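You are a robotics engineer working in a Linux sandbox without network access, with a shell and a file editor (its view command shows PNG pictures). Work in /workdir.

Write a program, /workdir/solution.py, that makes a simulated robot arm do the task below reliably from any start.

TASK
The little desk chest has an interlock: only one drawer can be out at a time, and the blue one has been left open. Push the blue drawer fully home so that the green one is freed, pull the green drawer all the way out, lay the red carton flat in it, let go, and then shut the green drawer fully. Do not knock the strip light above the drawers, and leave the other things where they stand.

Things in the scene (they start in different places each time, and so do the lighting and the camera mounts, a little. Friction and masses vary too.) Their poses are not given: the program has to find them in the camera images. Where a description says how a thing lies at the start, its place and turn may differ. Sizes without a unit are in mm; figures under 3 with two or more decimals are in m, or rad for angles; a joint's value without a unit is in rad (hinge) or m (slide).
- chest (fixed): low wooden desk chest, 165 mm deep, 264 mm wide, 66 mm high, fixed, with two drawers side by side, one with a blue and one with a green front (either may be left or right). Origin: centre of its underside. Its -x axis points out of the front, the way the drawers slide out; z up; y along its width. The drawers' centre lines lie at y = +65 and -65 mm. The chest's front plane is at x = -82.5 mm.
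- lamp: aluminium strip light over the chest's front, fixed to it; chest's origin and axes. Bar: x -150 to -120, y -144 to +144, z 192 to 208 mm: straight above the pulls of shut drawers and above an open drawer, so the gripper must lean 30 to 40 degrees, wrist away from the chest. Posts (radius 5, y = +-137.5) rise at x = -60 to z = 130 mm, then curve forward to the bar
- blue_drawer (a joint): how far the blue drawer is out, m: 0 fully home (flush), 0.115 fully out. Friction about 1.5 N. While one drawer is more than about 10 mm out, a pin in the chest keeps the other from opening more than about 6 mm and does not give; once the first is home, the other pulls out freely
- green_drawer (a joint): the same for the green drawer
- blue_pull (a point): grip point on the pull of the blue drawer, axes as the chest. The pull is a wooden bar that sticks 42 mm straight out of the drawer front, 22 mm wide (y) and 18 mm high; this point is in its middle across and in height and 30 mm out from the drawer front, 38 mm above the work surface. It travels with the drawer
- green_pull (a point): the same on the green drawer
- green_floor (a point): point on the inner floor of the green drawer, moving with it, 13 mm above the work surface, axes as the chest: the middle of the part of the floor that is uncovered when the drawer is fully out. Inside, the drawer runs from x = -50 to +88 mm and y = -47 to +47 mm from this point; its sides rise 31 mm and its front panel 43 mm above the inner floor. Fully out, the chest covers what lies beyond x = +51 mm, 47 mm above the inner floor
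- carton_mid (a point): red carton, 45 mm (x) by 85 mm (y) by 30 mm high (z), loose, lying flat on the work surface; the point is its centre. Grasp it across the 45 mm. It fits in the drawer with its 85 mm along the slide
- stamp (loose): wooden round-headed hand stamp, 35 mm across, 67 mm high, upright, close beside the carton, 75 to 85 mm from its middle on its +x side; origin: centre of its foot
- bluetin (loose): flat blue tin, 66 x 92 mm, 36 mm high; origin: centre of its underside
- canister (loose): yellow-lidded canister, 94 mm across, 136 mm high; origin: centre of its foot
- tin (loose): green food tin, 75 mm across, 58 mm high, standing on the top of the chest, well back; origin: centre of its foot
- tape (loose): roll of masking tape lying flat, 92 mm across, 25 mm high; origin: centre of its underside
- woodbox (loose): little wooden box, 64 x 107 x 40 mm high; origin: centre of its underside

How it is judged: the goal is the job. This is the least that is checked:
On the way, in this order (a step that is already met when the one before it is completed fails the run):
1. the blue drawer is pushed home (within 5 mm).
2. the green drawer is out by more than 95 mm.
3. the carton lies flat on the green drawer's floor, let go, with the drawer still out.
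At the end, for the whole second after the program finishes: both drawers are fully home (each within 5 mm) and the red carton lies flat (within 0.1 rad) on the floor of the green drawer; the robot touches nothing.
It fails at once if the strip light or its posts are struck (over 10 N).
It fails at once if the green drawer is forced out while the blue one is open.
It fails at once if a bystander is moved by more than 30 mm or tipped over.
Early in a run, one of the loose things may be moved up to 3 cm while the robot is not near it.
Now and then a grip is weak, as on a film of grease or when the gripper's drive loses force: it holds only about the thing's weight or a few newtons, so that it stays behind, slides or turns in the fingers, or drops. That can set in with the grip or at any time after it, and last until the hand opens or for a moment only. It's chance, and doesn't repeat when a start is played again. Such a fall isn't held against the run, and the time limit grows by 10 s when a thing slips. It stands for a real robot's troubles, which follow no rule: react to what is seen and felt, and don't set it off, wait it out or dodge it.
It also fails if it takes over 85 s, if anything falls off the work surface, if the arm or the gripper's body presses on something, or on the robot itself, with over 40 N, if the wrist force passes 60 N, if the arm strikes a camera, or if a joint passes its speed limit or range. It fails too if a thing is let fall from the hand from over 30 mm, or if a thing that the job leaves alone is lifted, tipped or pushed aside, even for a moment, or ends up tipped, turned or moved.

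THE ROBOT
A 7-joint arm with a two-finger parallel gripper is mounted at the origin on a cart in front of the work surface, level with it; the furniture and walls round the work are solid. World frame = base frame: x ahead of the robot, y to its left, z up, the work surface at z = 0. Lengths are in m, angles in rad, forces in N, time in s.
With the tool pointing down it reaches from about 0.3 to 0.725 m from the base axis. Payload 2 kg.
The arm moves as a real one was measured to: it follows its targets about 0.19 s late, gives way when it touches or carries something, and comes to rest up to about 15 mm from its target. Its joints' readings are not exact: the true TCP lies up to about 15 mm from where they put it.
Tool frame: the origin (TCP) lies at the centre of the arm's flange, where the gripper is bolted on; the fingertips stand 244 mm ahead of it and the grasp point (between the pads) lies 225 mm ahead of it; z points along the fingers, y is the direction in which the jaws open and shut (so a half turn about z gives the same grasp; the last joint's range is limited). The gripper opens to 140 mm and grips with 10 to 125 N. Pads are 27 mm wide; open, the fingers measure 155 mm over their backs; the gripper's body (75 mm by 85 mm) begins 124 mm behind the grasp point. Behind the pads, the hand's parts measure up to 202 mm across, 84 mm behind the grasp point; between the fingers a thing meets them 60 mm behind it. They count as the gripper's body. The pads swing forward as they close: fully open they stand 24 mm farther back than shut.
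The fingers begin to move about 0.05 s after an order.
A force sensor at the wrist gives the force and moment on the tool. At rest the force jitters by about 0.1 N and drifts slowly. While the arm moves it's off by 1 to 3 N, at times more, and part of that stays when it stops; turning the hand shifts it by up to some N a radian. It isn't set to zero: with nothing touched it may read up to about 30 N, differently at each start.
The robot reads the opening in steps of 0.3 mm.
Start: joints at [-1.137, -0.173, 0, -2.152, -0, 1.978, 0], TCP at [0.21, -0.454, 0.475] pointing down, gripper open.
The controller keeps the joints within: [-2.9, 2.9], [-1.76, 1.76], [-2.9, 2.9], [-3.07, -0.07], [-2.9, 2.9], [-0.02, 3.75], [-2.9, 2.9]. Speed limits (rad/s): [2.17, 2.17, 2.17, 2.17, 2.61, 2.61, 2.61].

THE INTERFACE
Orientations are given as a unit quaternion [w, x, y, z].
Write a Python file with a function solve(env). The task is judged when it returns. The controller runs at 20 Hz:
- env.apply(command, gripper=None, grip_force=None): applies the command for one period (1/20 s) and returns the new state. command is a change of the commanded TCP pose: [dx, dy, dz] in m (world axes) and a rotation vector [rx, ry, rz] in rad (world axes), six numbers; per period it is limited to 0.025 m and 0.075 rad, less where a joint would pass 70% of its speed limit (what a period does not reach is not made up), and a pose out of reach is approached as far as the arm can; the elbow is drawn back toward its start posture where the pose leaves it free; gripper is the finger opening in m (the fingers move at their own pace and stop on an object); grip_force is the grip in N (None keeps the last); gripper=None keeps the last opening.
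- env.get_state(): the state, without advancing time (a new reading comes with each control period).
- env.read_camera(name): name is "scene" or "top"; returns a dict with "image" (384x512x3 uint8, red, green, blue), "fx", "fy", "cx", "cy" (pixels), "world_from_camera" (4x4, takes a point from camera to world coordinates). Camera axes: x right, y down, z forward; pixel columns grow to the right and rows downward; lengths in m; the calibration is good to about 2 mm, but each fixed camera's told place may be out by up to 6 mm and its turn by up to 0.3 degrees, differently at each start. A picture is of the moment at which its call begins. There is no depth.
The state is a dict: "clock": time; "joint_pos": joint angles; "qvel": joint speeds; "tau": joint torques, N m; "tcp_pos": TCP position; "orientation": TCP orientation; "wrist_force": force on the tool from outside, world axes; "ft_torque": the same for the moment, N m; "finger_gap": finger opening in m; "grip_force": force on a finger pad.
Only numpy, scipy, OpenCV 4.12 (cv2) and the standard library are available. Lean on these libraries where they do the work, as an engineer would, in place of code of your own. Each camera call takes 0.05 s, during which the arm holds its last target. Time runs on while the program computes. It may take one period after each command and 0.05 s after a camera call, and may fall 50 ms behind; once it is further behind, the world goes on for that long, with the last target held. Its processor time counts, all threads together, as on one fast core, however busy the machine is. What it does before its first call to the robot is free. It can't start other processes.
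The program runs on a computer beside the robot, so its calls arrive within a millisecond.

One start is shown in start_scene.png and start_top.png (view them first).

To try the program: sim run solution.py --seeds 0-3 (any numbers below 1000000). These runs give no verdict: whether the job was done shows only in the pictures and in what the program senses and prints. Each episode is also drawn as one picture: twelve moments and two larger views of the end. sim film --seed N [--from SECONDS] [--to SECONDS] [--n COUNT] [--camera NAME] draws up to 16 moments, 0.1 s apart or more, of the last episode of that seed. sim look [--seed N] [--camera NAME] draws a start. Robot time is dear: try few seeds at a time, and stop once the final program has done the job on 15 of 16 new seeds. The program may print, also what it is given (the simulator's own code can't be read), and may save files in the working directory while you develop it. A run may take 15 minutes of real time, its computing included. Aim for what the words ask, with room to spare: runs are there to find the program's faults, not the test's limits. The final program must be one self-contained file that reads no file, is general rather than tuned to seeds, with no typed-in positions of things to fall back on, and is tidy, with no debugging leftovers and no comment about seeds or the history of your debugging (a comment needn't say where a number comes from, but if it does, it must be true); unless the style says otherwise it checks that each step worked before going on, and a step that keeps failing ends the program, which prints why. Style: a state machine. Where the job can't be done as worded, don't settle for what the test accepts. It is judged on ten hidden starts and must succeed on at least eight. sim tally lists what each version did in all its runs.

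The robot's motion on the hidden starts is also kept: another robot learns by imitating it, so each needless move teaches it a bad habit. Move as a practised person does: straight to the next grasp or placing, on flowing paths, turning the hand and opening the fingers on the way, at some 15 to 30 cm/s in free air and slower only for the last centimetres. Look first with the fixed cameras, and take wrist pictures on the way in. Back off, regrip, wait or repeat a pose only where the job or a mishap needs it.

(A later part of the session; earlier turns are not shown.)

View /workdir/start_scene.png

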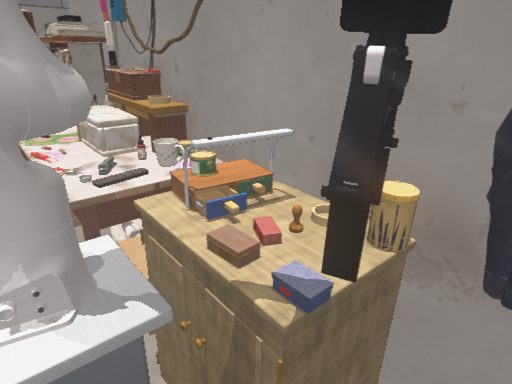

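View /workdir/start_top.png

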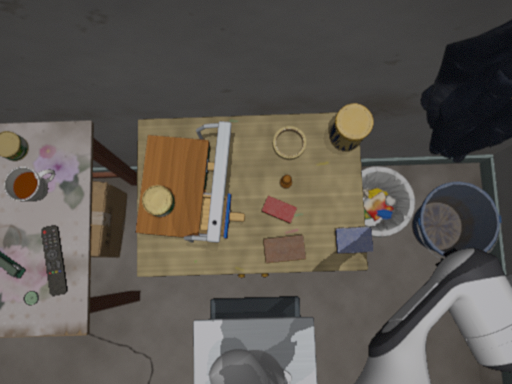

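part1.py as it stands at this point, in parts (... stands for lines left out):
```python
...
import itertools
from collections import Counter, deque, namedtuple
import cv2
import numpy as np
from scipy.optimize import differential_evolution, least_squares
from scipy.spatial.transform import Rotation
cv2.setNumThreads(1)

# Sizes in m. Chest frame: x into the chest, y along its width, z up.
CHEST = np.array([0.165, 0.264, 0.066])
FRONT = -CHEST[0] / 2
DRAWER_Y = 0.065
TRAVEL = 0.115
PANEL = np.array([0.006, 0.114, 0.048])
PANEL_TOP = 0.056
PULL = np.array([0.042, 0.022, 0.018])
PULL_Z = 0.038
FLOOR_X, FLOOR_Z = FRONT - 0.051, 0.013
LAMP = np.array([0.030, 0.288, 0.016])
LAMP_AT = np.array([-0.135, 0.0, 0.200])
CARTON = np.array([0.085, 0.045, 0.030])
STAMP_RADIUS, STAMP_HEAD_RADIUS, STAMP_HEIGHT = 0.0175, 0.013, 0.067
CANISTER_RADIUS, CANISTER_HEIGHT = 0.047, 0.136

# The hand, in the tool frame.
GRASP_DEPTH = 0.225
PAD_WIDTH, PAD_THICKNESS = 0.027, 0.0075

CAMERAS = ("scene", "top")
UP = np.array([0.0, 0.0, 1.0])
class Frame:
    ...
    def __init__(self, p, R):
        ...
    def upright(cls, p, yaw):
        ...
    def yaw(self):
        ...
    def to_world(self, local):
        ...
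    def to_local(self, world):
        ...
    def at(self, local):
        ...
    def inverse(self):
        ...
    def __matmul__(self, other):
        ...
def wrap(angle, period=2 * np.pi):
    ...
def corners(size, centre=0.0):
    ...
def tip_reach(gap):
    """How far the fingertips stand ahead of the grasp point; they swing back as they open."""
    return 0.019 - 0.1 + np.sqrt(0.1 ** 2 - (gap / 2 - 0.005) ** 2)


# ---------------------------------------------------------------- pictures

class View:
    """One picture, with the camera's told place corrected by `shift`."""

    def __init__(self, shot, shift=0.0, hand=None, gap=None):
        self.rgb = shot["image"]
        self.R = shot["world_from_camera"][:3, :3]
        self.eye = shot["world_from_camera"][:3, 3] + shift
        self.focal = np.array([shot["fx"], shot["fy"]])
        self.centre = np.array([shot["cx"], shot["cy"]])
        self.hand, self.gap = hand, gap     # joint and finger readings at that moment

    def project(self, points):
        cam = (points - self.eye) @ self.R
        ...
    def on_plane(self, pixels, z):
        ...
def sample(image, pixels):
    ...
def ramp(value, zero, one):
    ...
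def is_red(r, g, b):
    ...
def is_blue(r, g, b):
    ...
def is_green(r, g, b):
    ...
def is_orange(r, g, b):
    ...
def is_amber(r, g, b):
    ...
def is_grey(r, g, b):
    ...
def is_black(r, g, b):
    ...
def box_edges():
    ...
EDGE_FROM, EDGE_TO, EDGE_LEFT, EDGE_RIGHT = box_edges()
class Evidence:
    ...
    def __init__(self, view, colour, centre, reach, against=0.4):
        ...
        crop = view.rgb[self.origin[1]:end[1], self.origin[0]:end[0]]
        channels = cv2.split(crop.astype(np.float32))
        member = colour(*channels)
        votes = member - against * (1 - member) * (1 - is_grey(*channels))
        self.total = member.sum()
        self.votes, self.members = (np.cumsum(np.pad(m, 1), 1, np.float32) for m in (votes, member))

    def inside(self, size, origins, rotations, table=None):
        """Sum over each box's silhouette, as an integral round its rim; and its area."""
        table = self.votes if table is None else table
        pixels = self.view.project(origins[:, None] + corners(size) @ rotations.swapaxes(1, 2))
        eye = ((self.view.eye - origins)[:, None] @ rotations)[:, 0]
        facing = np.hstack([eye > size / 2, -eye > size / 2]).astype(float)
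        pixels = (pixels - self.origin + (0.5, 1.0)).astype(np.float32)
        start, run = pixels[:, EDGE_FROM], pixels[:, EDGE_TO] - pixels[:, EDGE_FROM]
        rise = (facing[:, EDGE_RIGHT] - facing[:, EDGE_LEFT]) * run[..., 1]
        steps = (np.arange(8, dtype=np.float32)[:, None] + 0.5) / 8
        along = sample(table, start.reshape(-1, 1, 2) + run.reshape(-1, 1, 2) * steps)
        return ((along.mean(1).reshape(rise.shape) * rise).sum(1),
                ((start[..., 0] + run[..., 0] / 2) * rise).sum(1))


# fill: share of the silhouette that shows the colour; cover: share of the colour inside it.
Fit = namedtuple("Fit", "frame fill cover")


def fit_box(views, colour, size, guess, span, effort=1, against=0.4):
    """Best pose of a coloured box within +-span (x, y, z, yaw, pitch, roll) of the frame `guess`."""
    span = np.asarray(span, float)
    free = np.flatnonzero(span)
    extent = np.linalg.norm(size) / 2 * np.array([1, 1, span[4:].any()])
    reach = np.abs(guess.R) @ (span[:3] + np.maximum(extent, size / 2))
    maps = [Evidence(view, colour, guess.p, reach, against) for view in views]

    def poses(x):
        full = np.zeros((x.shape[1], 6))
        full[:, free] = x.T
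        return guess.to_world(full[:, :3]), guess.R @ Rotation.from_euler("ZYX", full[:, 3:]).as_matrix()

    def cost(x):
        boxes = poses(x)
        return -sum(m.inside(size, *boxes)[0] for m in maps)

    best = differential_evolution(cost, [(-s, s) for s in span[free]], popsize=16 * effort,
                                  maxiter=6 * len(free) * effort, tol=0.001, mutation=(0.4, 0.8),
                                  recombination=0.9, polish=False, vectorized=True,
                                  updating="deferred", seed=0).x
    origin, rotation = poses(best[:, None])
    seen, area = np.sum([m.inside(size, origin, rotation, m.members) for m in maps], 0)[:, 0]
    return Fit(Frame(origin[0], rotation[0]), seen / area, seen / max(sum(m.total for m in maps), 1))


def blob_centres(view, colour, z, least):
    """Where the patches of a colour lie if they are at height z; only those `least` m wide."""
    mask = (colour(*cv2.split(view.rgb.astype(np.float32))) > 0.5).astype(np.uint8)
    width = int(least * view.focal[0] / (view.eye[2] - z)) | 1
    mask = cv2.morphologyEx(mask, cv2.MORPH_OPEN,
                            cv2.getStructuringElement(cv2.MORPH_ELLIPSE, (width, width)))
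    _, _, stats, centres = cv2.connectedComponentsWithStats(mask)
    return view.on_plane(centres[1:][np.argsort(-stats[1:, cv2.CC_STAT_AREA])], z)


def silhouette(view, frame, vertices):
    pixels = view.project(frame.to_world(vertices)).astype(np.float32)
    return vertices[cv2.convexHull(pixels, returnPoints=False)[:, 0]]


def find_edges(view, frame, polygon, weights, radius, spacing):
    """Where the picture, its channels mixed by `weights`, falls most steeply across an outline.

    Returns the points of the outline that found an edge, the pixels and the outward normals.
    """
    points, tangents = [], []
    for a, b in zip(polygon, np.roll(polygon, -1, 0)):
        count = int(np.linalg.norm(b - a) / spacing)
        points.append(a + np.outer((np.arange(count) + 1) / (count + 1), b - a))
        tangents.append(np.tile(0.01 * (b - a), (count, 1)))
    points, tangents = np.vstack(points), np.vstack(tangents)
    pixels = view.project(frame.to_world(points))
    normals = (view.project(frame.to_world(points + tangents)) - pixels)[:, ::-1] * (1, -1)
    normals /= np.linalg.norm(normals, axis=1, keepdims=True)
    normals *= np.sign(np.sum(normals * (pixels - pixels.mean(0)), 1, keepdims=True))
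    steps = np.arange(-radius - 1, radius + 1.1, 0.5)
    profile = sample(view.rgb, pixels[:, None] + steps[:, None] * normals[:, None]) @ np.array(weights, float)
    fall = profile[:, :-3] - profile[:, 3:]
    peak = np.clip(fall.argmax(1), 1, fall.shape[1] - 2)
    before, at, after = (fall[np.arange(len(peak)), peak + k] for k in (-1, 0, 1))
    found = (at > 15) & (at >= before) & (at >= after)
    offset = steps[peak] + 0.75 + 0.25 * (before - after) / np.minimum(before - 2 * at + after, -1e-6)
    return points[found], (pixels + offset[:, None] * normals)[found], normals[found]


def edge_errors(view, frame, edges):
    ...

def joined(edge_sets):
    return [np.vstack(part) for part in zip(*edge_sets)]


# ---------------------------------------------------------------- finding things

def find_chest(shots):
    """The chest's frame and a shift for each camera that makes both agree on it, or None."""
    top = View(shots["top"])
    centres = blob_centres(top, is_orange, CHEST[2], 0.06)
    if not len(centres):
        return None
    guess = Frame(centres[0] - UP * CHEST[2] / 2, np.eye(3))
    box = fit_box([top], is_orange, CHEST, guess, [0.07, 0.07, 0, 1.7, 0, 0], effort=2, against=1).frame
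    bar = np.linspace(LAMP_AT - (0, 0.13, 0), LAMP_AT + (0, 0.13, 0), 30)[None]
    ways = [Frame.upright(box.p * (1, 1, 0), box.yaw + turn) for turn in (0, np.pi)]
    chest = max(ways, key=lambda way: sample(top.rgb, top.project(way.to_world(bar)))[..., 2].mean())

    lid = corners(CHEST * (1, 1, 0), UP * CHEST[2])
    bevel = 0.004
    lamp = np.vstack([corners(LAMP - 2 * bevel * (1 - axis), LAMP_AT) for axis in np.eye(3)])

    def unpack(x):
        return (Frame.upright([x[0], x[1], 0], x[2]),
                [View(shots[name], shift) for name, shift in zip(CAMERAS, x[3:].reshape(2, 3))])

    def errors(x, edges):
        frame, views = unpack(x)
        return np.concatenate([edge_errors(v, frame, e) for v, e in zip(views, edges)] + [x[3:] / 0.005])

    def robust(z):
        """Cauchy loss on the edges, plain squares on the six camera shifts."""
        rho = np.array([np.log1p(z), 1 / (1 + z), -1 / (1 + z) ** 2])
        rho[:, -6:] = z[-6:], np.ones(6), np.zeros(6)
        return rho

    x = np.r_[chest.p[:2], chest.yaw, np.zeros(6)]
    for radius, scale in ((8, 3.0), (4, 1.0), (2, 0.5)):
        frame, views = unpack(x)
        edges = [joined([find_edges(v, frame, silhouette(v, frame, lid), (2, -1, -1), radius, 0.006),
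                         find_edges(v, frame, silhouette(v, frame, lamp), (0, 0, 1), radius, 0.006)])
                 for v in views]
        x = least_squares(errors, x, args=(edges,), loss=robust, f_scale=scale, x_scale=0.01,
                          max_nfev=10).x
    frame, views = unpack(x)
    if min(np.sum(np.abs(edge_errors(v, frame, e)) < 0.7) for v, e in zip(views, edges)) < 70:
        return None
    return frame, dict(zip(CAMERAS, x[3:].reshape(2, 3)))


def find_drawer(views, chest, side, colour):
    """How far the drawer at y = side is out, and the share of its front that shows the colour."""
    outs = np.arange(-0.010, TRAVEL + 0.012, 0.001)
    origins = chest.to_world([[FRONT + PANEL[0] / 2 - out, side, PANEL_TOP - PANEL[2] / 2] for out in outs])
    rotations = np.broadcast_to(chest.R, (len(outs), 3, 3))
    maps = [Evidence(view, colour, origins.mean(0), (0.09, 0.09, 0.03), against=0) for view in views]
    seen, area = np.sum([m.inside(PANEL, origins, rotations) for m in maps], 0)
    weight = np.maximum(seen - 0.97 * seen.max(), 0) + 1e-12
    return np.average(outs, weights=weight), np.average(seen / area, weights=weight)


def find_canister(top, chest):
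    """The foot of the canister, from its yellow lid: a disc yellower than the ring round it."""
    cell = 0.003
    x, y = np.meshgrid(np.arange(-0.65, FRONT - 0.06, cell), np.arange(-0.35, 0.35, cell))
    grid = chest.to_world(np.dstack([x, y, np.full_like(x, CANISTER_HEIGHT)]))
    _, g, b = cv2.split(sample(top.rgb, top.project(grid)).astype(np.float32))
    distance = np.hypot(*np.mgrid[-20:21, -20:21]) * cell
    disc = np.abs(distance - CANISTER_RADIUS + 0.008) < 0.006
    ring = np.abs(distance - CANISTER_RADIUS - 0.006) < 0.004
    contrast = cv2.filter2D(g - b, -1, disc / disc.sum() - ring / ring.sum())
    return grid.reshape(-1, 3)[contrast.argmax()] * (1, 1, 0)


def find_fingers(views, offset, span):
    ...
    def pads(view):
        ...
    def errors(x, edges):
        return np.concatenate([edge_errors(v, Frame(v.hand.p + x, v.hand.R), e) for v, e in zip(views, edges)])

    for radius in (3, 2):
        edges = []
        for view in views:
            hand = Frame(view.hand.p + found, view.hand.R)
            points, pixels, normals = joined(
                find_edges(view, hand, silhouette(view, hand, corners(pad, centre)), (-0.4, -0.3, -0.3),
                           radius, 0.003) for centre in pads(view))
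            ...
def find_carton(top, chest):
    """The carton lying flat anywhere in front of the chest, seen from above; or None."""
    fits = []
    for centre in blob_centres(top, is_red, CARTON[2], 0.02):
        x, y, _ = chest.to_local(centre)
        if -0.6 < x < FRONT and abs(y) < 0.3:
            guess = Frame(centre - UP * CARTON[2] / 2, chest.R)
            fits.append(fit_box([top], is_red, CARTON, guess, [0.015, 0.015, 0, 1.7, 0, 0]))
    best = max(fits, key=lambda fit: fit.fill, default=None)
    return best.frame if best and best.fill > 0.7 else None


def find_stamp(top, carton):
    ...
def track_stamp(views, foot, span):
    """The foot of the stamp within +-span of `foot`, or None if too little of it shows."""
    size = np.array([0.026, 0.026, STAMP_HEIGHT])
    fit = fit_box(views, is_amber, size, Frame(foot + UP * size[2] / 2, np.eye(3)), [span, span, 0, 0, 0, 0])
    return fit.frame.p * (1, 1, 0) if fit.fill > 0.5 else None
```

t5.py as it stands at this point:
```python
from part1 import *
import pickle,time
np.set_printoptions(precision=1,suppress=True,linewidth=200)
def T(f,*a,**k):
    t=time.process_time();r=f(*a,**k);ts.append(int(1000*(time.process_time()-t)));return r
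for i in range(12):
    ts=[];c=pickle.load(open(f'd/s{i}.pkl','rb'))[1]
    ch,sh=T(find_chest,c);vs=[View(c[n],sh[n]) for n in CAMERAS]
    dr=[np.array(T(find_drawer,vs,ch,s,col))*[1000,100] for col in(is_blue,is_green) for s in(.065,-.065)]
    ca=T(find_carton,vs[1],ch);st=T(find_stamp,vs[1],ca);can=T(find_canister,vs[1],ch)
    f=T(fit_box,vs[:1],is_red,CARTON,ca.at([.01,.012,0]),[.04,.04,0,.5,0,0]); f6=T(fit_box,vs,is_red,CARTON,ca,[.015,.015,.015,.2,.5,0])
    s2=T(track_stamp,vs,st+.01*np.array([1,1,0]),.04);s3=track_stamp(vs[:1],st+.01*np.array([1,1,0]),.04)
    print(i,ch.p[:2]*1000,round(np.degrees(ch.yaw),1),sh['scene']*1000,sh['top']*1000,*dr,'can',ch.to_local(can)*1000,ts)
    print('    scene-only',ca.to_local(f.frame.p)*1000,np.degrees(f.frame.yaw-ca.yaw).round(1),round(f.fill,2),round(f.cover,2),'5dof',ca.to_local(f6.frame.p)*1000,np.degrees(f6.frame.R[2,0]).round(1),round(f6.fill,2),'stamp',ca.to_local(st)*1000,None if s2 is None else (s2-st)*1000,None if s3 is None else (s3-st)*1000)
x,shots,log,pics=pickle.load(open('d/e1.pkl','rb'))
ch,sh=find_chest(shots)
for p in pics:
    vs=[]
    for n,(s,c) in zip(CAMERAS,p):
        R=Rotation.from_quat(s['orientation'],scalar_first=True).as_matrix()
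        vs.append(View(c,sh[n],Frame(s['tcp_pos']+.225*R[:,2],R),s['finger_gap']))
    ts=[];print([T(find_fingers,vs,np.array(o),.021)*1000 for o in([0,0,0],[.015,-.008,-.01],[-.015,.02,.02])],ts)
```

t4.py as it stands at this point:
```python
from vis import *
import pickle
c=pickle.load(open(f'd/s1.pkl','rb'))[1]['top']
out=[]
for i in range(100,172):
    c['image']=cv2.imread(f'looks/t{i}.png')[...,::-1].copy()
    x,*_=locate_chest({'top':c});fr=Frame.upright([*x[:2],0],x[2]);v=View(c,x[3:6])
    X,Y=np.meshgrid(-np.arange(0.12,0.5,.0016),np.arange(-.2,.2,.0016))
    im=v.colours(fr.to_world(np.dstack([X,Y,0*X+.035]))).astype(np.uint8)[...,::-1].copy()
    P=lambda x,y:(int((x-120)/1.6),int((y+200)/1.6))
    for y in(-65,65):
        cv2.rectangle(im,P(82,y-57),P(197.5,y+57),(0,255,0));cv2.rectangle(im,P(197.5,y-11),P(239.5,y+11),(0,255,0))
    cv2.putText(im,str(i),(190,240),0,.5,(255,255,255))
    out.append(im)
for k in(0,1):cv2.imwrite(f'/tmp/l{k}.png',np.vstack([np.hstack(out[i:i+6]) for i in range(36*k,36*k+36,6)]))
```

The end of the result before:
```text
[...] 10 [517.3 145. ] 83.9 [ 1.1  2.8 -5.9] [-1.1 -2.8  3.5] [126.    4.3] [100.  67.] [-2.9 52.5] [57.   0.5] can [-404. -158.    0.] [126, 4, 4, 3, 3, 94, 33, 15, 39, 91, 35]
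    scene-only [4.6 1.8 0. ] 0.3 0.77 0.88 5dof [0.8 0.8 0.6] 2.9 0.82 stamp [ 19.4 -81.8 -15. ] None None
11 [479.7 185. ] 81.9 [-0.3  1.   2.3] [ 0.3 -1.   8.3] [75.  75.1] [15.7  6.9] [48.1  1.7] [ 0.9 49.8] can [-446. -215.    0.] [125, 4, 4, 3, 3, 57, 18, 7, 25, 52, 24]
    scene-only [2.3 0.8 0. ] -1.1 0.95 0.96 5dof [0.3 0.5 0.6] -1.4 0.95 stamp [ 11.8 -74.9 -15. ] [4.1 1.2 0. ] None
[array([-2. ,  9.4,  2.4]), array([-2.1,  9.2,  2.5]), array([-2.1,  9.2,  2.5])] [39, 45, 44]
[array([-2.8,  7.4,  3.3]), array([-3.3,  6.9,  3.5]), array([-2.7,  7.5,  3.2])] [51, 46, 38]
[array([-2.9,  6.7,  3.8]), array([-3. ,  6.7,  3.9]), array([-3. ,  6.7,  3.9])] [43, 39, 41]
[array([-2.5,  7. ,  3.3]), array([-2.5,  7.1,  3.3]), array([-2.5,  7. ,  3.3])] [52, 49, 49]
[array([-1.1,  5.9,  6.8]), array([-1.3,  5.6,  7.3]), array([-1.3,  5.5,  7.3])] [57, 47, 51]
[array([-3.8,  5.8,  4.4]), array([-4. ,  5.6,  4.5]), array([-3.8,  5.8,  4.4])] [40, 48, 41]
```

```bash
cd /workdir; cat > t6.py <<'E'
from part1 import *
import pickle
def box(im,v,f,size,S,o,col=(0,255,0)):
    U=((v.project(f.to_world(corners(size)))-o+.5)*S).astype(int)
    for a,b in zip(EDGE_FROM,EDGE_TO): cv2.line(im,tuple(U[a]),tuple(U[b]),col,1)
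if __name__=='__main__':
  rows=[]
  for i in (5,7,8):
    c=pickle.load(open(f'd/s{i}.pkl','rb'))[1]
    ch,sh=find_chest(c);vs=[View(c[n],sh[n]) for n in CAMERAS];ca=find_carton(vs[1],ch);st=find_stamp(vs[1],ca)
    sb=max((.065,-.065),key=lambda s:find_drawer(vs,ch,s,is_blue)[1]);e=find_drawer(vs,ch,sb,is_blue)[0]
    r1=[];r2=[]
    for v in vs:
        o=(v.project(ch.to_world([-.2,0,.02]))-[82,32 if v is vs[0] else 40]).astype(int);S=6
        cr=v.rgb[o[1]:o[1]+70,o[0]:o[0]+165];chn=cv2.split(cr.astype(np.float32))
        m=(np.dstack([np.maximum(is_blue(*chn),is_amber(*chn)),np.maximum(is_green(*chn),is_amber(*chn)),is_red(*chn)])*255).astype(np.uint8)
        for src,r in((cr[...,::-1],r1),(m,r2)):
            im=cv2.resize(src,None,fx=S,fy=S,interpolation=cv2.INTER_NEAREST)
            box(im,v,ca,CARTON,S,o,(255,255,255));box(im,v,Frame(st+UP*.0335,np.eye(3)),np.array([.026,.026,.067]),S,o,(255,255,255))
            box(im,v,ch.at([FRONT+.003-e,sb,.032]),PANEL,S,o,(255,255,255));box(im,v,ch.at([FRONT+.003,-sb,.032]),PANEL,S,o,(255,255,255));r.append(im)
    rows+=[np.hstack(r1),np.hstack(r2)]
  cv2.imwrite('/tmp/a.png',np.vstack(rows[:2]+rows[4:]))
E
python3 t6.py
```

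View /tmp/a.png

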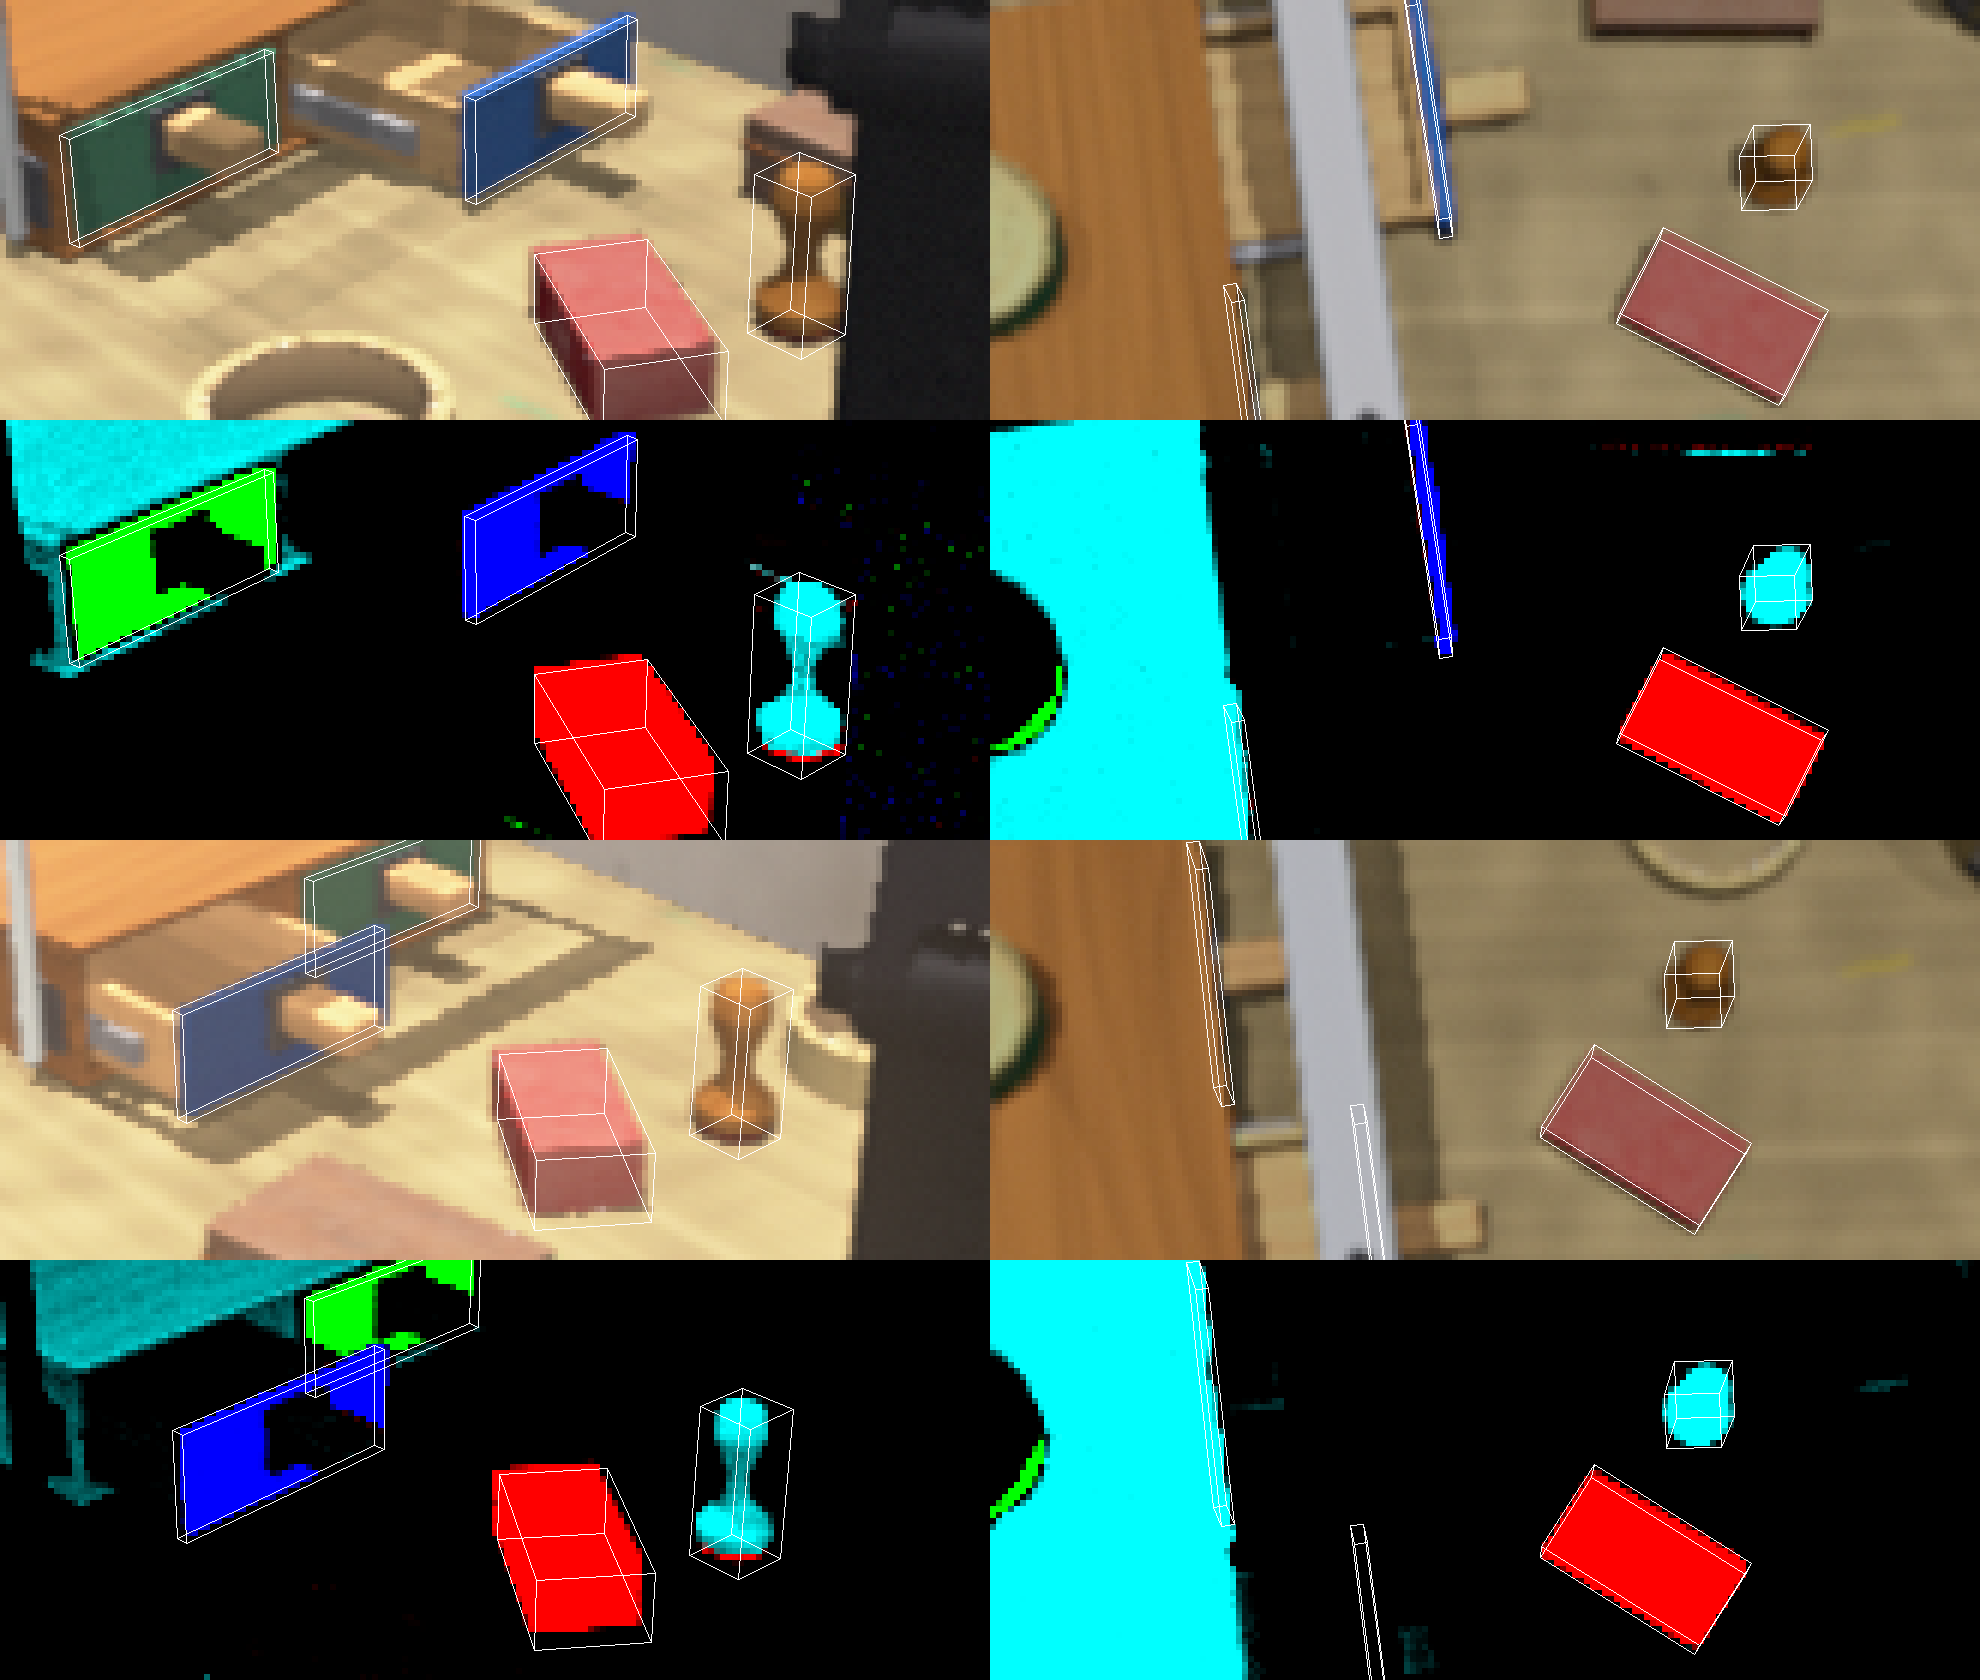

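```bash
cd /workdir; python3 - <<'E'
s=open('part1.py').read()
def rep(a,b):
    global s
    assert s.count(a)==1,a
    s=s.replace(a,b)
rep('''told place corrected by `shift`."""

    def __init__(self, shot, shift=0.0, hand=None, gap=None):
        self.rgb = shot["image"]
        self.R = shot["world_from_camera"][:3, :3]
        self.eye = shot["world_from_camera"][:3, 3] + shift
''','''told pose corrected by `fix` (shift and rotation vector)."""

    def __init__(self, shot, fix=(0.0,) * 6, hand=None, gap=None):
        self.rgb = shot["image"]
        self.R = cv2.Rodrigues(np.array(fix[3:]))[0] @ shot["world_from_camera"][:3, :3]
        self.eye = shot["world_from_camera"][:3, 3] + fix[:3]
''')
a=s.index('def find_chest');b=s.index('def find_drawer')
s=s[:a]+'''def rough_chest(top):
    """The chest from its orange lid; the front is the side that has the lamp."""
    centres = blob_centres(top, is_orange, CHEST[2], 0.06)
    if not len(centres):
        return None
    guess = Frame(centres[0] - UP * CHEST[2] / 2, np.eye(3))
    box = fit_shape([top], is_orange, [(CHEST, 0.0)], guess, [0.07, 0.07, 0, 1.7, 0, 0],
                    effort=2, against=1).frame
    bar = np.linspace(LAMP_AT - (0, 0.13, 0), LAMP_AT + (0, 0.13, 0), 30)[None]
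    ways = [Frame.upright(box.p * (1, 1, 0), box.yaw + turn) for turn in (0, np.pi)]
    return max(ways, key=lambda way: sample(top.rgb, top.project(way.to_world(bar)))[..., 2].mean())


def rough_surface(top, chest):
    """Centre (x, y) and size of the wooden work surface round the chest."""
    cell, count = 0.004, 200
    grid = chest.p + np.dstack([*np.mgrid[-count:count, -count:count] * cell, np.zeros((2 * count,) * 2)])
    r, _, b = cv2.split(sample(top.rgb, top.project(grid)).astype(np.float32))
    wood = cv2.morphologyEx((r - b > 0.2 * r + 5).astype(np.uint8), cv2.MORPH_OPEN, np.ones((13, 13)))
    labels = cv2.connectedComponents(wood)[1]
    own = labels == np.bincount(labels[wood > 0]).argmax()
    rows, columns = (np.flatnonzero(own.sum(k) > 0.3 * own.sum(k).max()) for k in (1, 0))
    low, high = grid[rows[0], columns[0], :2], grid[rows[-1], columns[-1], :2]
    return (low + high) / 2, high - low


def register(shots):
    """The chest's frame and a fix for each camera's pose, or None.

    They are fitted together to the edges of the lid, the lamp and the work surface in both views.
    """
    top = View(shots["top"])
    chest = rough_chest(top)
    if chest is None:
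        return None
    lid = corners(CHEST * (1, 1, 0), UP * CHEST[2])
    lamp = np.vstack([corners(LAMP - 0.008 * (1 - axis), LAMP_AT) for axis in np.eye(3)])   # bevelled
    square = corners(np.array([1.0, 1.0, 0.0]))
    leeway = np.tile(np.repeat([0.004, np.radians(0.2)], 3), 2)

    def unpack(x):
        surface = Frame.upright([x[3], x[4], 0], x[7])
        return (Frame.upright([x[0], x[1], 0], x[2]), Frame(surface.p, surface.R * (x[5], x[6], 1)),
                [View(shots[name], fix) for name, fix in zip(CAMERAS, x[8:].reshape(2, 6))])

    def errors(x, edges):
        frame, surface, views = unpack(x)
        parts = [edge_errors(view, model, found) for view, pair in zip(views, edges)
                 for model, found in zip((frame, surface), pair)]
        return np.concatenate(parts + [x[8:] / leeway])

    def loss(z):
        """Cauchy loss on the edges, plain squares on the cameras' fixes."""
        rho = np.array([np.log1p(z), 1 / (1 + z), -1 / (1 + z) ** 2])
        rho[:, -12:] = z[-12:], np.ones(12), np.zeros(12)
        return rho

    x = np.r_[chest.p[:2], chest.yaw, *rough_surface(top, chest), np.zeros(13)]
    for radius, scale in ((9, 3.0), (4, 1.0), (2, 0.5)):
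        frame, surface, views = unpack(x)
        edges = [(joined([find_edges(v, frame, lid, (2, -1, -1), radius, 0.006),
                          find_edges(v, frame, lamp, (0, 0, 1), radius, 0.006)]),
                  find_edges(v, surface, square, (0.7, 0.7, -0.7), radius, 0.025)) for v in views]
        x = least_squares(errors, x, args=(edges,), loss=loss, f_scale=scale, x_scale=0.01, max_nfev=6).x
    frame, _, views = unpack(x)
    if min(np.sum(np.abs(edge_errors(v, frame, e[0])) < 0.7) for v, e in zip(views, edges)) < 70:
        return None
    return frame, dict(zip(CAMERAS, x[8:].reshape(2, 6)))


'''+s[b:]
a=s.index('def silhouette');b=s.index('    points, tangents = [], []')
s=s[:a]+'''def find_edges(view, frame, vertices, weights, radius, spacing):
    """Where the picture, its channels mixed by `weights`, falls most steeply across the outline
    of a convex body. Returns the outline's points that found an edge, their pixels and normals.
    """
    hull = cv2.convexHull(view.project(frame.to_world(vertices)).astype(np.float32), returnPoints=False)
    polygon = vertices[hull[:, 0]]
'''+s[b:]
rep('''find_edges(view, hand, silhouette(view, hand, corners(pad, centre)), (-0.4, -0.3, -0.3),
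                           radius, 0.003) for centre in pads(view))''','''find_edges(view, hand, corners(pad, centre), (-0.4, -0.3, -0.3), radius, 0.003)
                for centre in pads(view))''')
a=s.index('def fit_box');b=s.index('def blob_centres')
s=s[:a]+'''def fit_shape(views, colour, shape, guess, span, effort=1, against=0.4):
    """Best pose of a coloured thing, made of boxes (size, height of centre), within +-span
    (x, y, z, yaw, pitch, roll) of the frame `guess`.
    """
    span = np.asarray(span, float)
    free = np.flatnonzero(span)
    extent = np.max([size / 2 + UP * height for size, height in shape], 0)
    swept = np.linalg.norm(extent) * np.array([1, 1, span[4:].any()])
    reach = np.abs(guess.R) @ (span[:3] + np.maximum(swept, extent))
    maps = [Evidence(view, colour, guess.p, reach, against) for view in views]

    def poses(x):
        full = np.zeros((x.shape[1], 6))
        full[:, free] = x.T
        return guess.to_world(full[:, :3]), guess.R @ Rotation.from_euler("ZYX", full[:, 3:]).as_matrix()

    def sums(x, members=False):
        origins, rotations = poses(x)
        return np.sum([m.inside(size, origins + height * rotations[..., 2], rotations, members)
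                       for m in maps for size, height in shape], 0)

    best = differential_evolution(lambda x: -sums(x)[0], [(-s, s) for s in span[free]],
                                  popsize=14 * effort, maxiter=5 * len(free) * effort, tol=0.002,
                                  mutation=(0.4, 0.8), recombination=0.9, polish=False,
                                  vectorized=True, updating="deferred", seed=0).x[:, None]
    seen, area = sums(best, members=True)[:, 0]
    origins, rotations = poses(best)
    return Fit(Frame(origins[0], rotations[0]), seen / area, seen / max(sum(m.total for m in maps), 1))


'''+s[b:]
rep("rotations, table=None):","rotations, members=False):")
rep("table = self.votes if table is None else table","table = self.members if members else self.votes")
rep("fit_box([top], is_red, CARTON,","fit_shape([top], is_red, CARTON_SHAPE,")
rep('''    size = np.array([0.026, 0.026, STAMP_HEIGHT])
    fit = fit_box(views, is_amber, size, Frame(foot + UP * size[2] / 2, np.eye(3)), [span, span, 0, 0, 0, 0])
    return fit.frame.p * (1, 1, 0) if fit.fill > 0.5 else None''','''    fit = fit_shape(views, is_amber, STAMP_SHAPE, Frame(foot, np.eye(3)), [span, span, 0, 0, 0, 0])
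    return fit.frame.p if fit.fill > 0.35 else None''')
rep("CANISTER_RADIUS, CANISTER_HEIGHT =","CARTON_SHAPE = [(CARTON, 0.0)]\nSTAMP_SHAPE = [(np.array([0.027, 0.027, 0.012]), 0.011), (np.array([0.019, 0.019, 0.019]), 0.055)]\nCANISTER_RADIUS, CANISTER_HEIGHT =")
rep("FRONT - 0.06, cell","FRONT - TRAVEL - 0.06, cell")
rep("0.006, 0.114, 0.048","0.005, 0.114, 0.046")
open('part1.py','w').write(s)
t=open('t5.py').read().replace('find_chest','register').replace('fit_box','fit_shape').replace('is_red,CARTON,','is_red,CARTON_SHAPE,')
open('t5.py','w').write(t)
E
python3 t5.py
```

```text
0 [515.7 176. ] 81.5 [ 2.6  4.2 -5.2 -1.8 -2.1  0.6] [-2.6 -4.2  2.6  1.   1.2 -0.8] [116.2   5.4] [62.  63.1] [ 0.5 56.6] [57.   0.3] can [-440. -185.    0.] [711, 17, 17, 14, 28, 352, 23, 7, 21, 60, 28]
    scene-only [0.4 1.6 0. ] -0.7 0.59 0.84 5dof [ -0.9  -1.9 -10.8] 27.4 0.66 stamp [ 22.1 -79.2 -15. ] [0.1 0.1 0. ] None
1 [529.7 197.3] 88.7 [-0.2  5.5 -0.5 -0.7 -0.3  1.8] [ 0.2 -5.5  4.8 -1.1 -0.9 -0.5] [117.3   7.9] [70.5 72.8] [-0.2 56.9] [98.   0.6] can [-467. -113.    0.] [789, 16, 14, 16, 15, 220, 80, 26, 64, 42, 27]
    scene-only [2.8 0.6 0. ] -0.8 0.95 0.9 5dof [-0.7  0.6  2. ] -0.7 0.95 stamp [  8.5 -73.7 -15. ] [ 0.2 -0.2  0. ] [ 0.6 -2.   0. ]
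2 [531.3 184.3] 82.8 [ 3.8  2.8 -0.2  0.2  1.   0.1] [-3.8 -2.8  1.2  3.2  2.9 -1.2] [125.8   5.4] [86.5 72.9] [-0.7 56.2] [65.   0.5] can [-437. -152.    0.] [639, 15, 15, 15, 15, 192, 67, 27, 80, 50, 26]
    scene-only [3.6 0.9 0. ] 1.9 0.94 0.98 5dof [0.7 0.1 2. ] -0.6 0.95 stamp [ 33.6 -80.7 -15. ] [ 0.3 -0.7  0. ] [ 0.9 -1.4  0. ]
3 [483.3 160.4] 91.6 [ 1.5 -0.6 -0.9  4.2  0.5 -0.3] [-1.5  0.6  3.   2.5  0.7 -0.5] [125.5   7.2] [91.2 70.7] [-0.6 56.9] [25.8  0.3] can [-440. -134.    0.] [657, 5, 14, 15, 15, 208, 64, 29, 95, 45, 33]
    scene-only [2.9 2.5 0. ] 1.1 0.1 0.44 5dof [ 1.7  1.6 10.6] 24.5 0.38 stamp [ 32.6 -75.5 -15. ] [-0.7  0.5  0. ] [-0.9  0.8  0. ]
4 [501.4 198.8] 82.7 [ 1.3  4.3 -5.4  3.  -1.8 -2.3] [-1.3 -4.3  6.3  2.4 -1.7  2.7] [126.    1.8] [101.9  72.2] [-0.8 55.5] [55.   0.3] can [-449. -191.    0.] [991, 17, 17, 29, 17, 384, 32, 9, 35, 67, 49]
    scene-only [3.4 0.2 0. ] -1.6 0.52 0.99 5dof [ 0.1  0.5 -0.7] 2.0 0.71 stamp [ 15.9 -73.9 -15. ] [0.1 0.1 0. ] None
5 [480.  172.1] 97.2 [ 0.9  2.6 -3.1  4.4  0.2 -1.3] [-0.9 -2.6  7.   1.9 -0.5  1.5] [126.    8.2] [100.1  71.4] [-1.4 55.5] [65.4  0.6] can [-473. -104.    0.] [898, 17, 17, 29, 17, 383, 29, 9, 33, 67, 41]
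    scene-only [5.1 0.2 0. ] -2.2 0.93 0.96 5dof [-0.2  1.   3. ] -1.1 0.92 stamp [  7.3 -73.6 -15. ] [ 0.1 -0.4  0. ] [0.8 0.2 0. ]
6 [509.8 221.2] 81.9 [ 1.2  1.7 -4.8  1.6  1.2  0.3] [-1.2 -1.7  0.1  3.1  0.5 -0.5] [63.4 72.1] [1.9 5.4] [44.   1.1] [-1.8 46.2] can [-470. -200.    0.] [620, 15, 3, 15, 15, 240, 64, 30, 61, 44, 32]
    scene-only [3.6 0.9 0. ] -2.0 0.94 0.98 5dof [0.5 0.9 1.4] -1.3 0.93 stamp [  4.4 -84.1 -15. ] [0.2 0.1 0. ] None
7 [486.3 178.9] 96.3 [ 2.   2.2 -1.2  0.8 -1.9  2.4] [-2.  -2.2  4.1  1.3  2.9 -2.8] [126.    4.6] [110.7  67.8] [-0.7 50.7] [91.   0.7] can [-464.  -98.    0.] [657, 15, 15, 15, 15, 207, 67, 30, 85, 40, 29]
    scene-only [ 3.6 -0.1  0. ] -2.9 0.92 0.98 5dof [-0.4  0.8  2.1] -2.1 0.93 stamp [ 28.4 -80.4 -15. ] [-0.2  0.   0. ] [0.7 2.1 0. ]
8 [485.9 177.3] 95.6 [ 0.7  2.1 -4.3  5.4  3.2 -0.5] [-0.7 -2.1  1.1  1.9  0.1  0.7] [61.9 55.5] [21.  11.2] [40.  2.] [-2.2 37.5] can [-473. -101.    0.] [826, 16, 16, 16, 16, 385, 20, 6, 22, 37, 28]
    scene-only [2.  1.1 0. ] -0.5 0.93 0.97 5dof [-0.1  0.9  1.9] -1.5 0.93 stamp [ 15.5 -72.7 -15. ] [0.2 0.  0. ] [1.5 0.3 0. ]
9 [502.8 190.1] 93.8 [ 4.4  3.  -3.6 -1.2  1.6 -0.9] [-4.4 -3.   5.5  0.6  3.5 -0.4] [126.    3.5] [111.6  70.6] [-2.  53.6] [13.7  0.3] can [-485. -101.    0.] [719, 16, 15, 3, 15, 252, 82, 33, 47, 54, 37]
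    scene-only [1.7 1.8 0. ] -0.8 0.95 0.96 5dof [0.2 1.5 1.1] -1.2 0.95 stamp [ 25.6 -80.1 -15. ] [-0.2  0.   0. ] [-2.1 -0.4  0. ]
10 [517.2 144.3] 83.9 [ 1.4  2.7 -5.6 -0.8 -0.2  0.2] [-1.4 -2.7  3.4 -0.6 -0.  -0.1] [126.    4.5] [99.4 69.2] [-2.2 55.6] [74.   0.5] can [-404. -158.    0.] [803, 15, 15, 15, 15, 223, 79, 30, 72, 53, 29]
    scene-only [5.5 1.6 0. ] 0.3 0.77 0.88 5dof [-0.3 -1.  -7.3] 24.8 0.73 stamp [ 18.5 -82.9 -15. ] None None
11 [481.6 187.8] 81.9 [-0.   2.1 -2.3  4.3 -3.9  0.6] [ 0.  -2.1  4.9  3.5 -2.  -0.1] [74.3 77.5] [16.2  6.7] [47.   1.7] [-0.1 51.2] can [-443. -212.    0.] [713, 15, 15, 15, 16, 256, 95, 33, 25, 48, 32]
    scene-only [1.8 0.8 0. ] -1.7 0.95 0.96 5dof [0.1 0.9 0.6] -0.4 0.95 stamp [ 11.8 -78.  -15. ] [-0.4 -0.1  0. ] [-0.3  0.2  0. ]
[array([-4.9,  8.9,  3.5]), array([-4.9,  8.9,  3.5]), array([-4.9,  8.9,  3.5])] [206, 207, 68]
[array([-5.2,  7.2,  3.8]), array([-5.3,  7.2,  3.8]), array([-5.3,  7.2,  3.9])] [53, 53, 53]
[array([-5.2,  6.8,  4.2]), array([-5.2,  6.8,  4.2]), array([-5.2,  6.8,  4.3])] [53, 52, 51]
[array([-4.9,  6.9,  3.8]), array([-4.9,  6.9,  3.8]), array([-4.9,  6.9,  3.8])] [56, 51, 53]
[array([-3.9,  7.7,  4. ]), array([-3.9,  7.7,  4. ]), array([-3.8,  7.7,  4. ])] [53, 53, 56]
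[array([-6. ,  6.4,  4.5]), array([-5.9,  6.4,  4.5]), array([-5.9,  6.4,  4.5])] [56, 49, 53]
```

```bash
cd /workdir; export OPENBLAS_NUM_THREADS=1; python3 t5.py | grep can | sed 's/.*can//' | head -3; cat > t7.py <<'E'
from part1 import *
import pickle
np.set_printoptions(precision=0,suppress=True,linewidth=200)
c=pickle.load(open(f'd/s1.pkl','rb'))[1]['top'];res={}
for i in range(100,172):
    c['image']=cv2.imread(f'looks/t{i}.png')[...,::-1].copy();v=View(c)
    ch=rough_chest(v);su=rough_surface(v,ch);ca=find_carton(v,ch);st=find_stamp(v,ca) if ca else None;can=find_canister(v,ch)
    print(i,ch.p[:2]*1000,round(np.degrees(ch.yaw)),su[1]*1000,ca and (ch.to_local(ca.p)[:2]*1000,round(np.degrees(wrap(ca.yaw-ch.yaw,np.pi)))),None if st is None else np.abs(ca.to_local(st)[:2]*1000),can[:2]*1000)
    res[i]=(ch,ca,st,can)
pickle.dump({k:[(a.p,a.R) if isinstance(a,Frame) else a for a in v] for k,v in res.items()},open('d/looks.pkl','wb'))
E
python3 t7.py
```

```text
 [-440. -185.    0.] [345, 5, 4, 5, 4, 106, 29, 10, 36, 93, 37]
 [-467. -113.    0.] [351, 5, 5, 5, 5, 86, 32, 9, 34, 61, 38]
 [-437. -152.    0.] [332, 5, 5, 5, 5, 79, 28, 10, 35, 36, 26]
100 [521. 177.] 85 [436. 608.] (array([-289.,   81.]), -36) [10. 82.] [ 609. -257.]
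101 [494. 191.] 90 [424. 600.] (array([-255.,   41.]), -45) [28. 73.] [ 592. -262.]
102 [496. 110.] 87 [428. 608.] (array([-256.,   47.]), -20) [29. 72.] [ 630. -284.]
103 [491. 202.] 97 [428. 604.] (array([-327.,  168.]), -10) [ 6. 75.] [ 587. -266.]
104 [511. 156.] 85 [432. 616.] (array([-269.,   47.]), -24) [33. 75.] [ 627. -294.]
105 [469. 179.] 86 [432. 608.] (array([-383.,    0.]), -39) [27. 76.] [ 622. -284.]
106 [455. 135.] 84 [432. 612.] (array([-334.,   -6.]), -22) [ 3. 73.] [ 599. -262.]
107 [462. 165.] 95 [428. 604.] (array([-362.,   28.]), -20) [23. 74.] [ 605. -286.]
108 [528. 134.] 84 [436. 616.] (array([-252.,  -46.]), -52) [15. 80.] [ 606. -297.]
109 [477. 170.] 87 [436. 616.] (array([-368.,   65.]), -19) [30. 80.] [ 586. -291.]
110 [489. 164.] 90 [428. 604.] (array([-300.,   63.]), -28) [26. 78.] [ 583. -273.]
111 [454. 132.] 86 [436. 616.] (array([-304.,   26.]), -18) [ 5. 74.] [ 609. -292.]
112 [455. 174.] 90 [428. 608.] (array([-332.,   20.]), 4) [21. 77.] [ 596. -297.]
113 [526. 144.] 86 [436. 604.] (array([-236.,  -67.]), -28) [31. 71.] [ 603. -282.]
114 [481. 135.] 91 [436. 616.] (array([-346.,   62.]), -35) [ 6. 72.] [ 601. -280.]
115 [461. 174.] 88 [428. 608.] (array([-311.,   27.]), -34) [33. 73.] [ 602. -289.]
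116 [467. 214.] 80 [440. 624.] (array([-392.,   -2.]), -11) [16. 80.] [ 593. -265.]
117 [494. 170.] 89 [424. 604.] (array([-292.,  101.]), -35) [ 5. 79.] [ 596. -287.]
118 [451. 168.] 95 [428. 604.] (array([-266.,   -8.]), -6) [15. 75.] [ 595. -258.]
119 [518. 200.] 88 [424. 604.] (array([-277.,   68.]), -47) [31. 79.] [ 603. -261.]
120 [481. 194.] 96 [436. 608.] (array([-276.,    5.]), -37) [10. 75.] [ 615. -252.]
121 [535. 206.] 93 [416. 596.] (array([-264.,  118.]), -4) [16. 77.] [ 596. -252.]
122 [514. 195.] 82 [432. 612.] (array([-301.,   -1.]), -15) [13. 78.] [ 626. -257.]
123 [528. 161.] 84 [436. 608.] (array([-343.,   62.]), -34) [ 7. 77.] [ 620. -279.]
124 [497. 136.] 80 [424. 608.] (array([-334.,   45.]), -18) [16. 76.] [ 588. -294.]
125 [540. 122.] 94 [440. 612.] (array([-236.,  150.]), -30) [20. 78.] [ 617. -292.]
126 [464. 235.] 97 [432. 616.] (array([-329.,   89.]), -12) [ 9. 82.] [ 619. -268.]
127 [480. 113.] 95 [432. 608.] (array([-230.,  -39.]), -28) [ 6. 80.] [ 619. -295.]
128 [525. 179.] 83 [432. 608.] (array([-284.,   43.]), -20) [10. 82.] [ 634. -276.]
129 [443. 203.] 93 [436. 616.] (array([-301.,  -85.]), -24) [29. 76.] [ 586. -281.]
130 [525. 209.] 94 [428. 604.] (array([-418.,  100.]), -40) [23. 74.] [ 634. -251.]
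131 [477. 147.] 89 [432. 600.] (array([-352.,   46.]), -63) [31. 81.] [ 609. -288.]
132 [498. 190.] 87 [428. 612.] (array([-235.,  -42.]), -45) [14. 76.] [ 603. -271.]
133 [473. 171.] 98 [424. 604.] (array([-304.,  113.]), -45) [13. 75.] [ 595. -274.]
134 [447. 185.] 90 [432. 616.] (array([-424.,   21.]), -44) [25. 76.] [ 590. -286.]
135 [505. 175.] 96 [432. 604.] (array([-286.,   13.]), -28) [23. 76.] [ 614. -271.]
136 [498. 216.] 91 [424. 604.] (array([-267.,   33.]), -23) [ 8. 77.] [ 600. -274.]
137 [510. 162.] 90 [432. 612.] (array([-307.,   80.]), -35) [ 7. 78.] [ 621. -281.]
138 [433. 176.] 90 [428. 608.] (array([-240.,  -47.]), -26) [25. 76.] [ 591. -268.]
139 [498. 182.] 88 [428. 608.] (array([-324.,  123.]), -30) [16. 75.] [ 578. -282.]
140 [456. 219.] 90 [436. 612.] (array([-326.,   39.]), -8) [34. 74.] [ 605. -262.]
141 [474. 207.] 88 [428. 612.] (array([-349.,   50.]), -27) [13. 80.] [ 592. -255.]
142 [460. 179.] 85 [436. 616.] (array([-362.,   36.]), -7) [28. 76.] [ 591. -252.]
143 [488. 205.] 91 [424. 604.] (array([-415.,   96.]), -18) [ 1. 73.] [ 621. -278.]
144 [498. 189.] 86 [432. 604.] (array([-357.,   28.]), -52) [23. 74.] [ 609. -257.]
145 [478. 196.] 95 [428. 612.] (array([-347.,   67.]), -71) [ 4. 73.] [ 614. -262.]
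146 [484. 182.] 84 [420. 596.] (array([-307.,   11.]), -33) [23. 82.] [ 610. -264.]
147 [473. 230.] 86 [428. 608.] (array([-315., -109.]), -55) [10. 81.] [ 596. -260.]
148 [537. 170.] 84 [428. 608.] (array([-374.,   55.]), -47) [15. 75.] [ 614. -287.]
149 [484. 188.] 90 [428. 604.] (array([-415.,   87.]), -48) [33. 75.] [ 598. -270.]
150 [501. 156.] 89 [428. 608.] (array([-254.,  -66.]), -28) [12. 73.] [ 603. -280.]
151 [506. 165.] 87 [404. 612.] (array([-299.,   38.]), -52) [10. 74.] [ 618. -284.]
152 [486. 198.] 87 [432. 616.] (array([-277.,   34.]), -39) [24. 75.] [ 603. -276.]
153 [526. 219.] 91 [432. 612.] (array([-403.,  101.]), -22) [16. 73.] [ 597. -265.]
154 [509. 183.] 77 [428. 608.] (array([-364.,   -5.]), -30) [30. 81.] [ 591. -265.]
155 [522. 201.] 85 [436. 616.] (array([-298.,   64.]), -4) [10. 82.] [ 602. -265.]
156 [469. 189.] 79 [428. 604.] (array([-288.,   18.]), -16) [ 1. 71.] [ 594. -279.]
157 [484. 191.] 85 [428. 604.] (array([-274.,  -91.]), -5) [ 3. 75.] [ 603. -257.]
158 [455. 208.] 87 [432. 608.] (array([-325., -115.]), -27) None [ 593. -258.]
159 [499. 137.] 85 [428. 600.] (array([-270.,   53.]), -24) [30. 78.] [ 602. -277.]
160 [455. 137.] 81 [428. 604.] (array([-225.,  -45.]), -34) [18. 73.] [ 591. -270.]
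161 [489. 169.] 88 [428. 608.] (array([-332.,   33.]), -27) [22. 82.] [ 609. -255.]
162 [468. 178.] 95 [420. 600.] (array([-296.,   32.]), 7) [25. 75.] [ 591. -280.]
163 [488. 180.] 86 [428. 604.] (array([-280.,   63.]), -26) [31. 80.] [ 597. -276.]
164 [472. 145.] 88 [440. 616.] (array([-360.,   54.]), -20) [11. 74.] [ 588. -268.]
165 [503. 186.] 98 [428. 608.] (array([-376.,   93.]), -39) [27. 74.] [ 612. -271.]
166 [540. 202.] 84 [428. 608.] (array([-331.,   40.]), -29) [ 9. 76.] [ 606. -260.]
167 [461. 116.] 96 [432. 604.] (array([-217.,  -59.]), -33) [23. 72.] [ 585. -271.]
168 [514. 183.] 83 [440. 616.] (array([-283.,  -63.]), -4) [ 3. 81.] [ 611. -279.]
169 [475. 163.] 92 [440. 624.] (array([-332.,   71.]), -21) [ 2. 82.] [ 606. -284.]
170 [510. 181.] 90 [428. 612.] (array([-401.,   58.]), -52) [12. 71.] [ 623. -272.]
171 [540. 199.] 80 [432. 612.] (array([-283.,   -2.]), -14) [21. 77.] [ 626. -273.]
```

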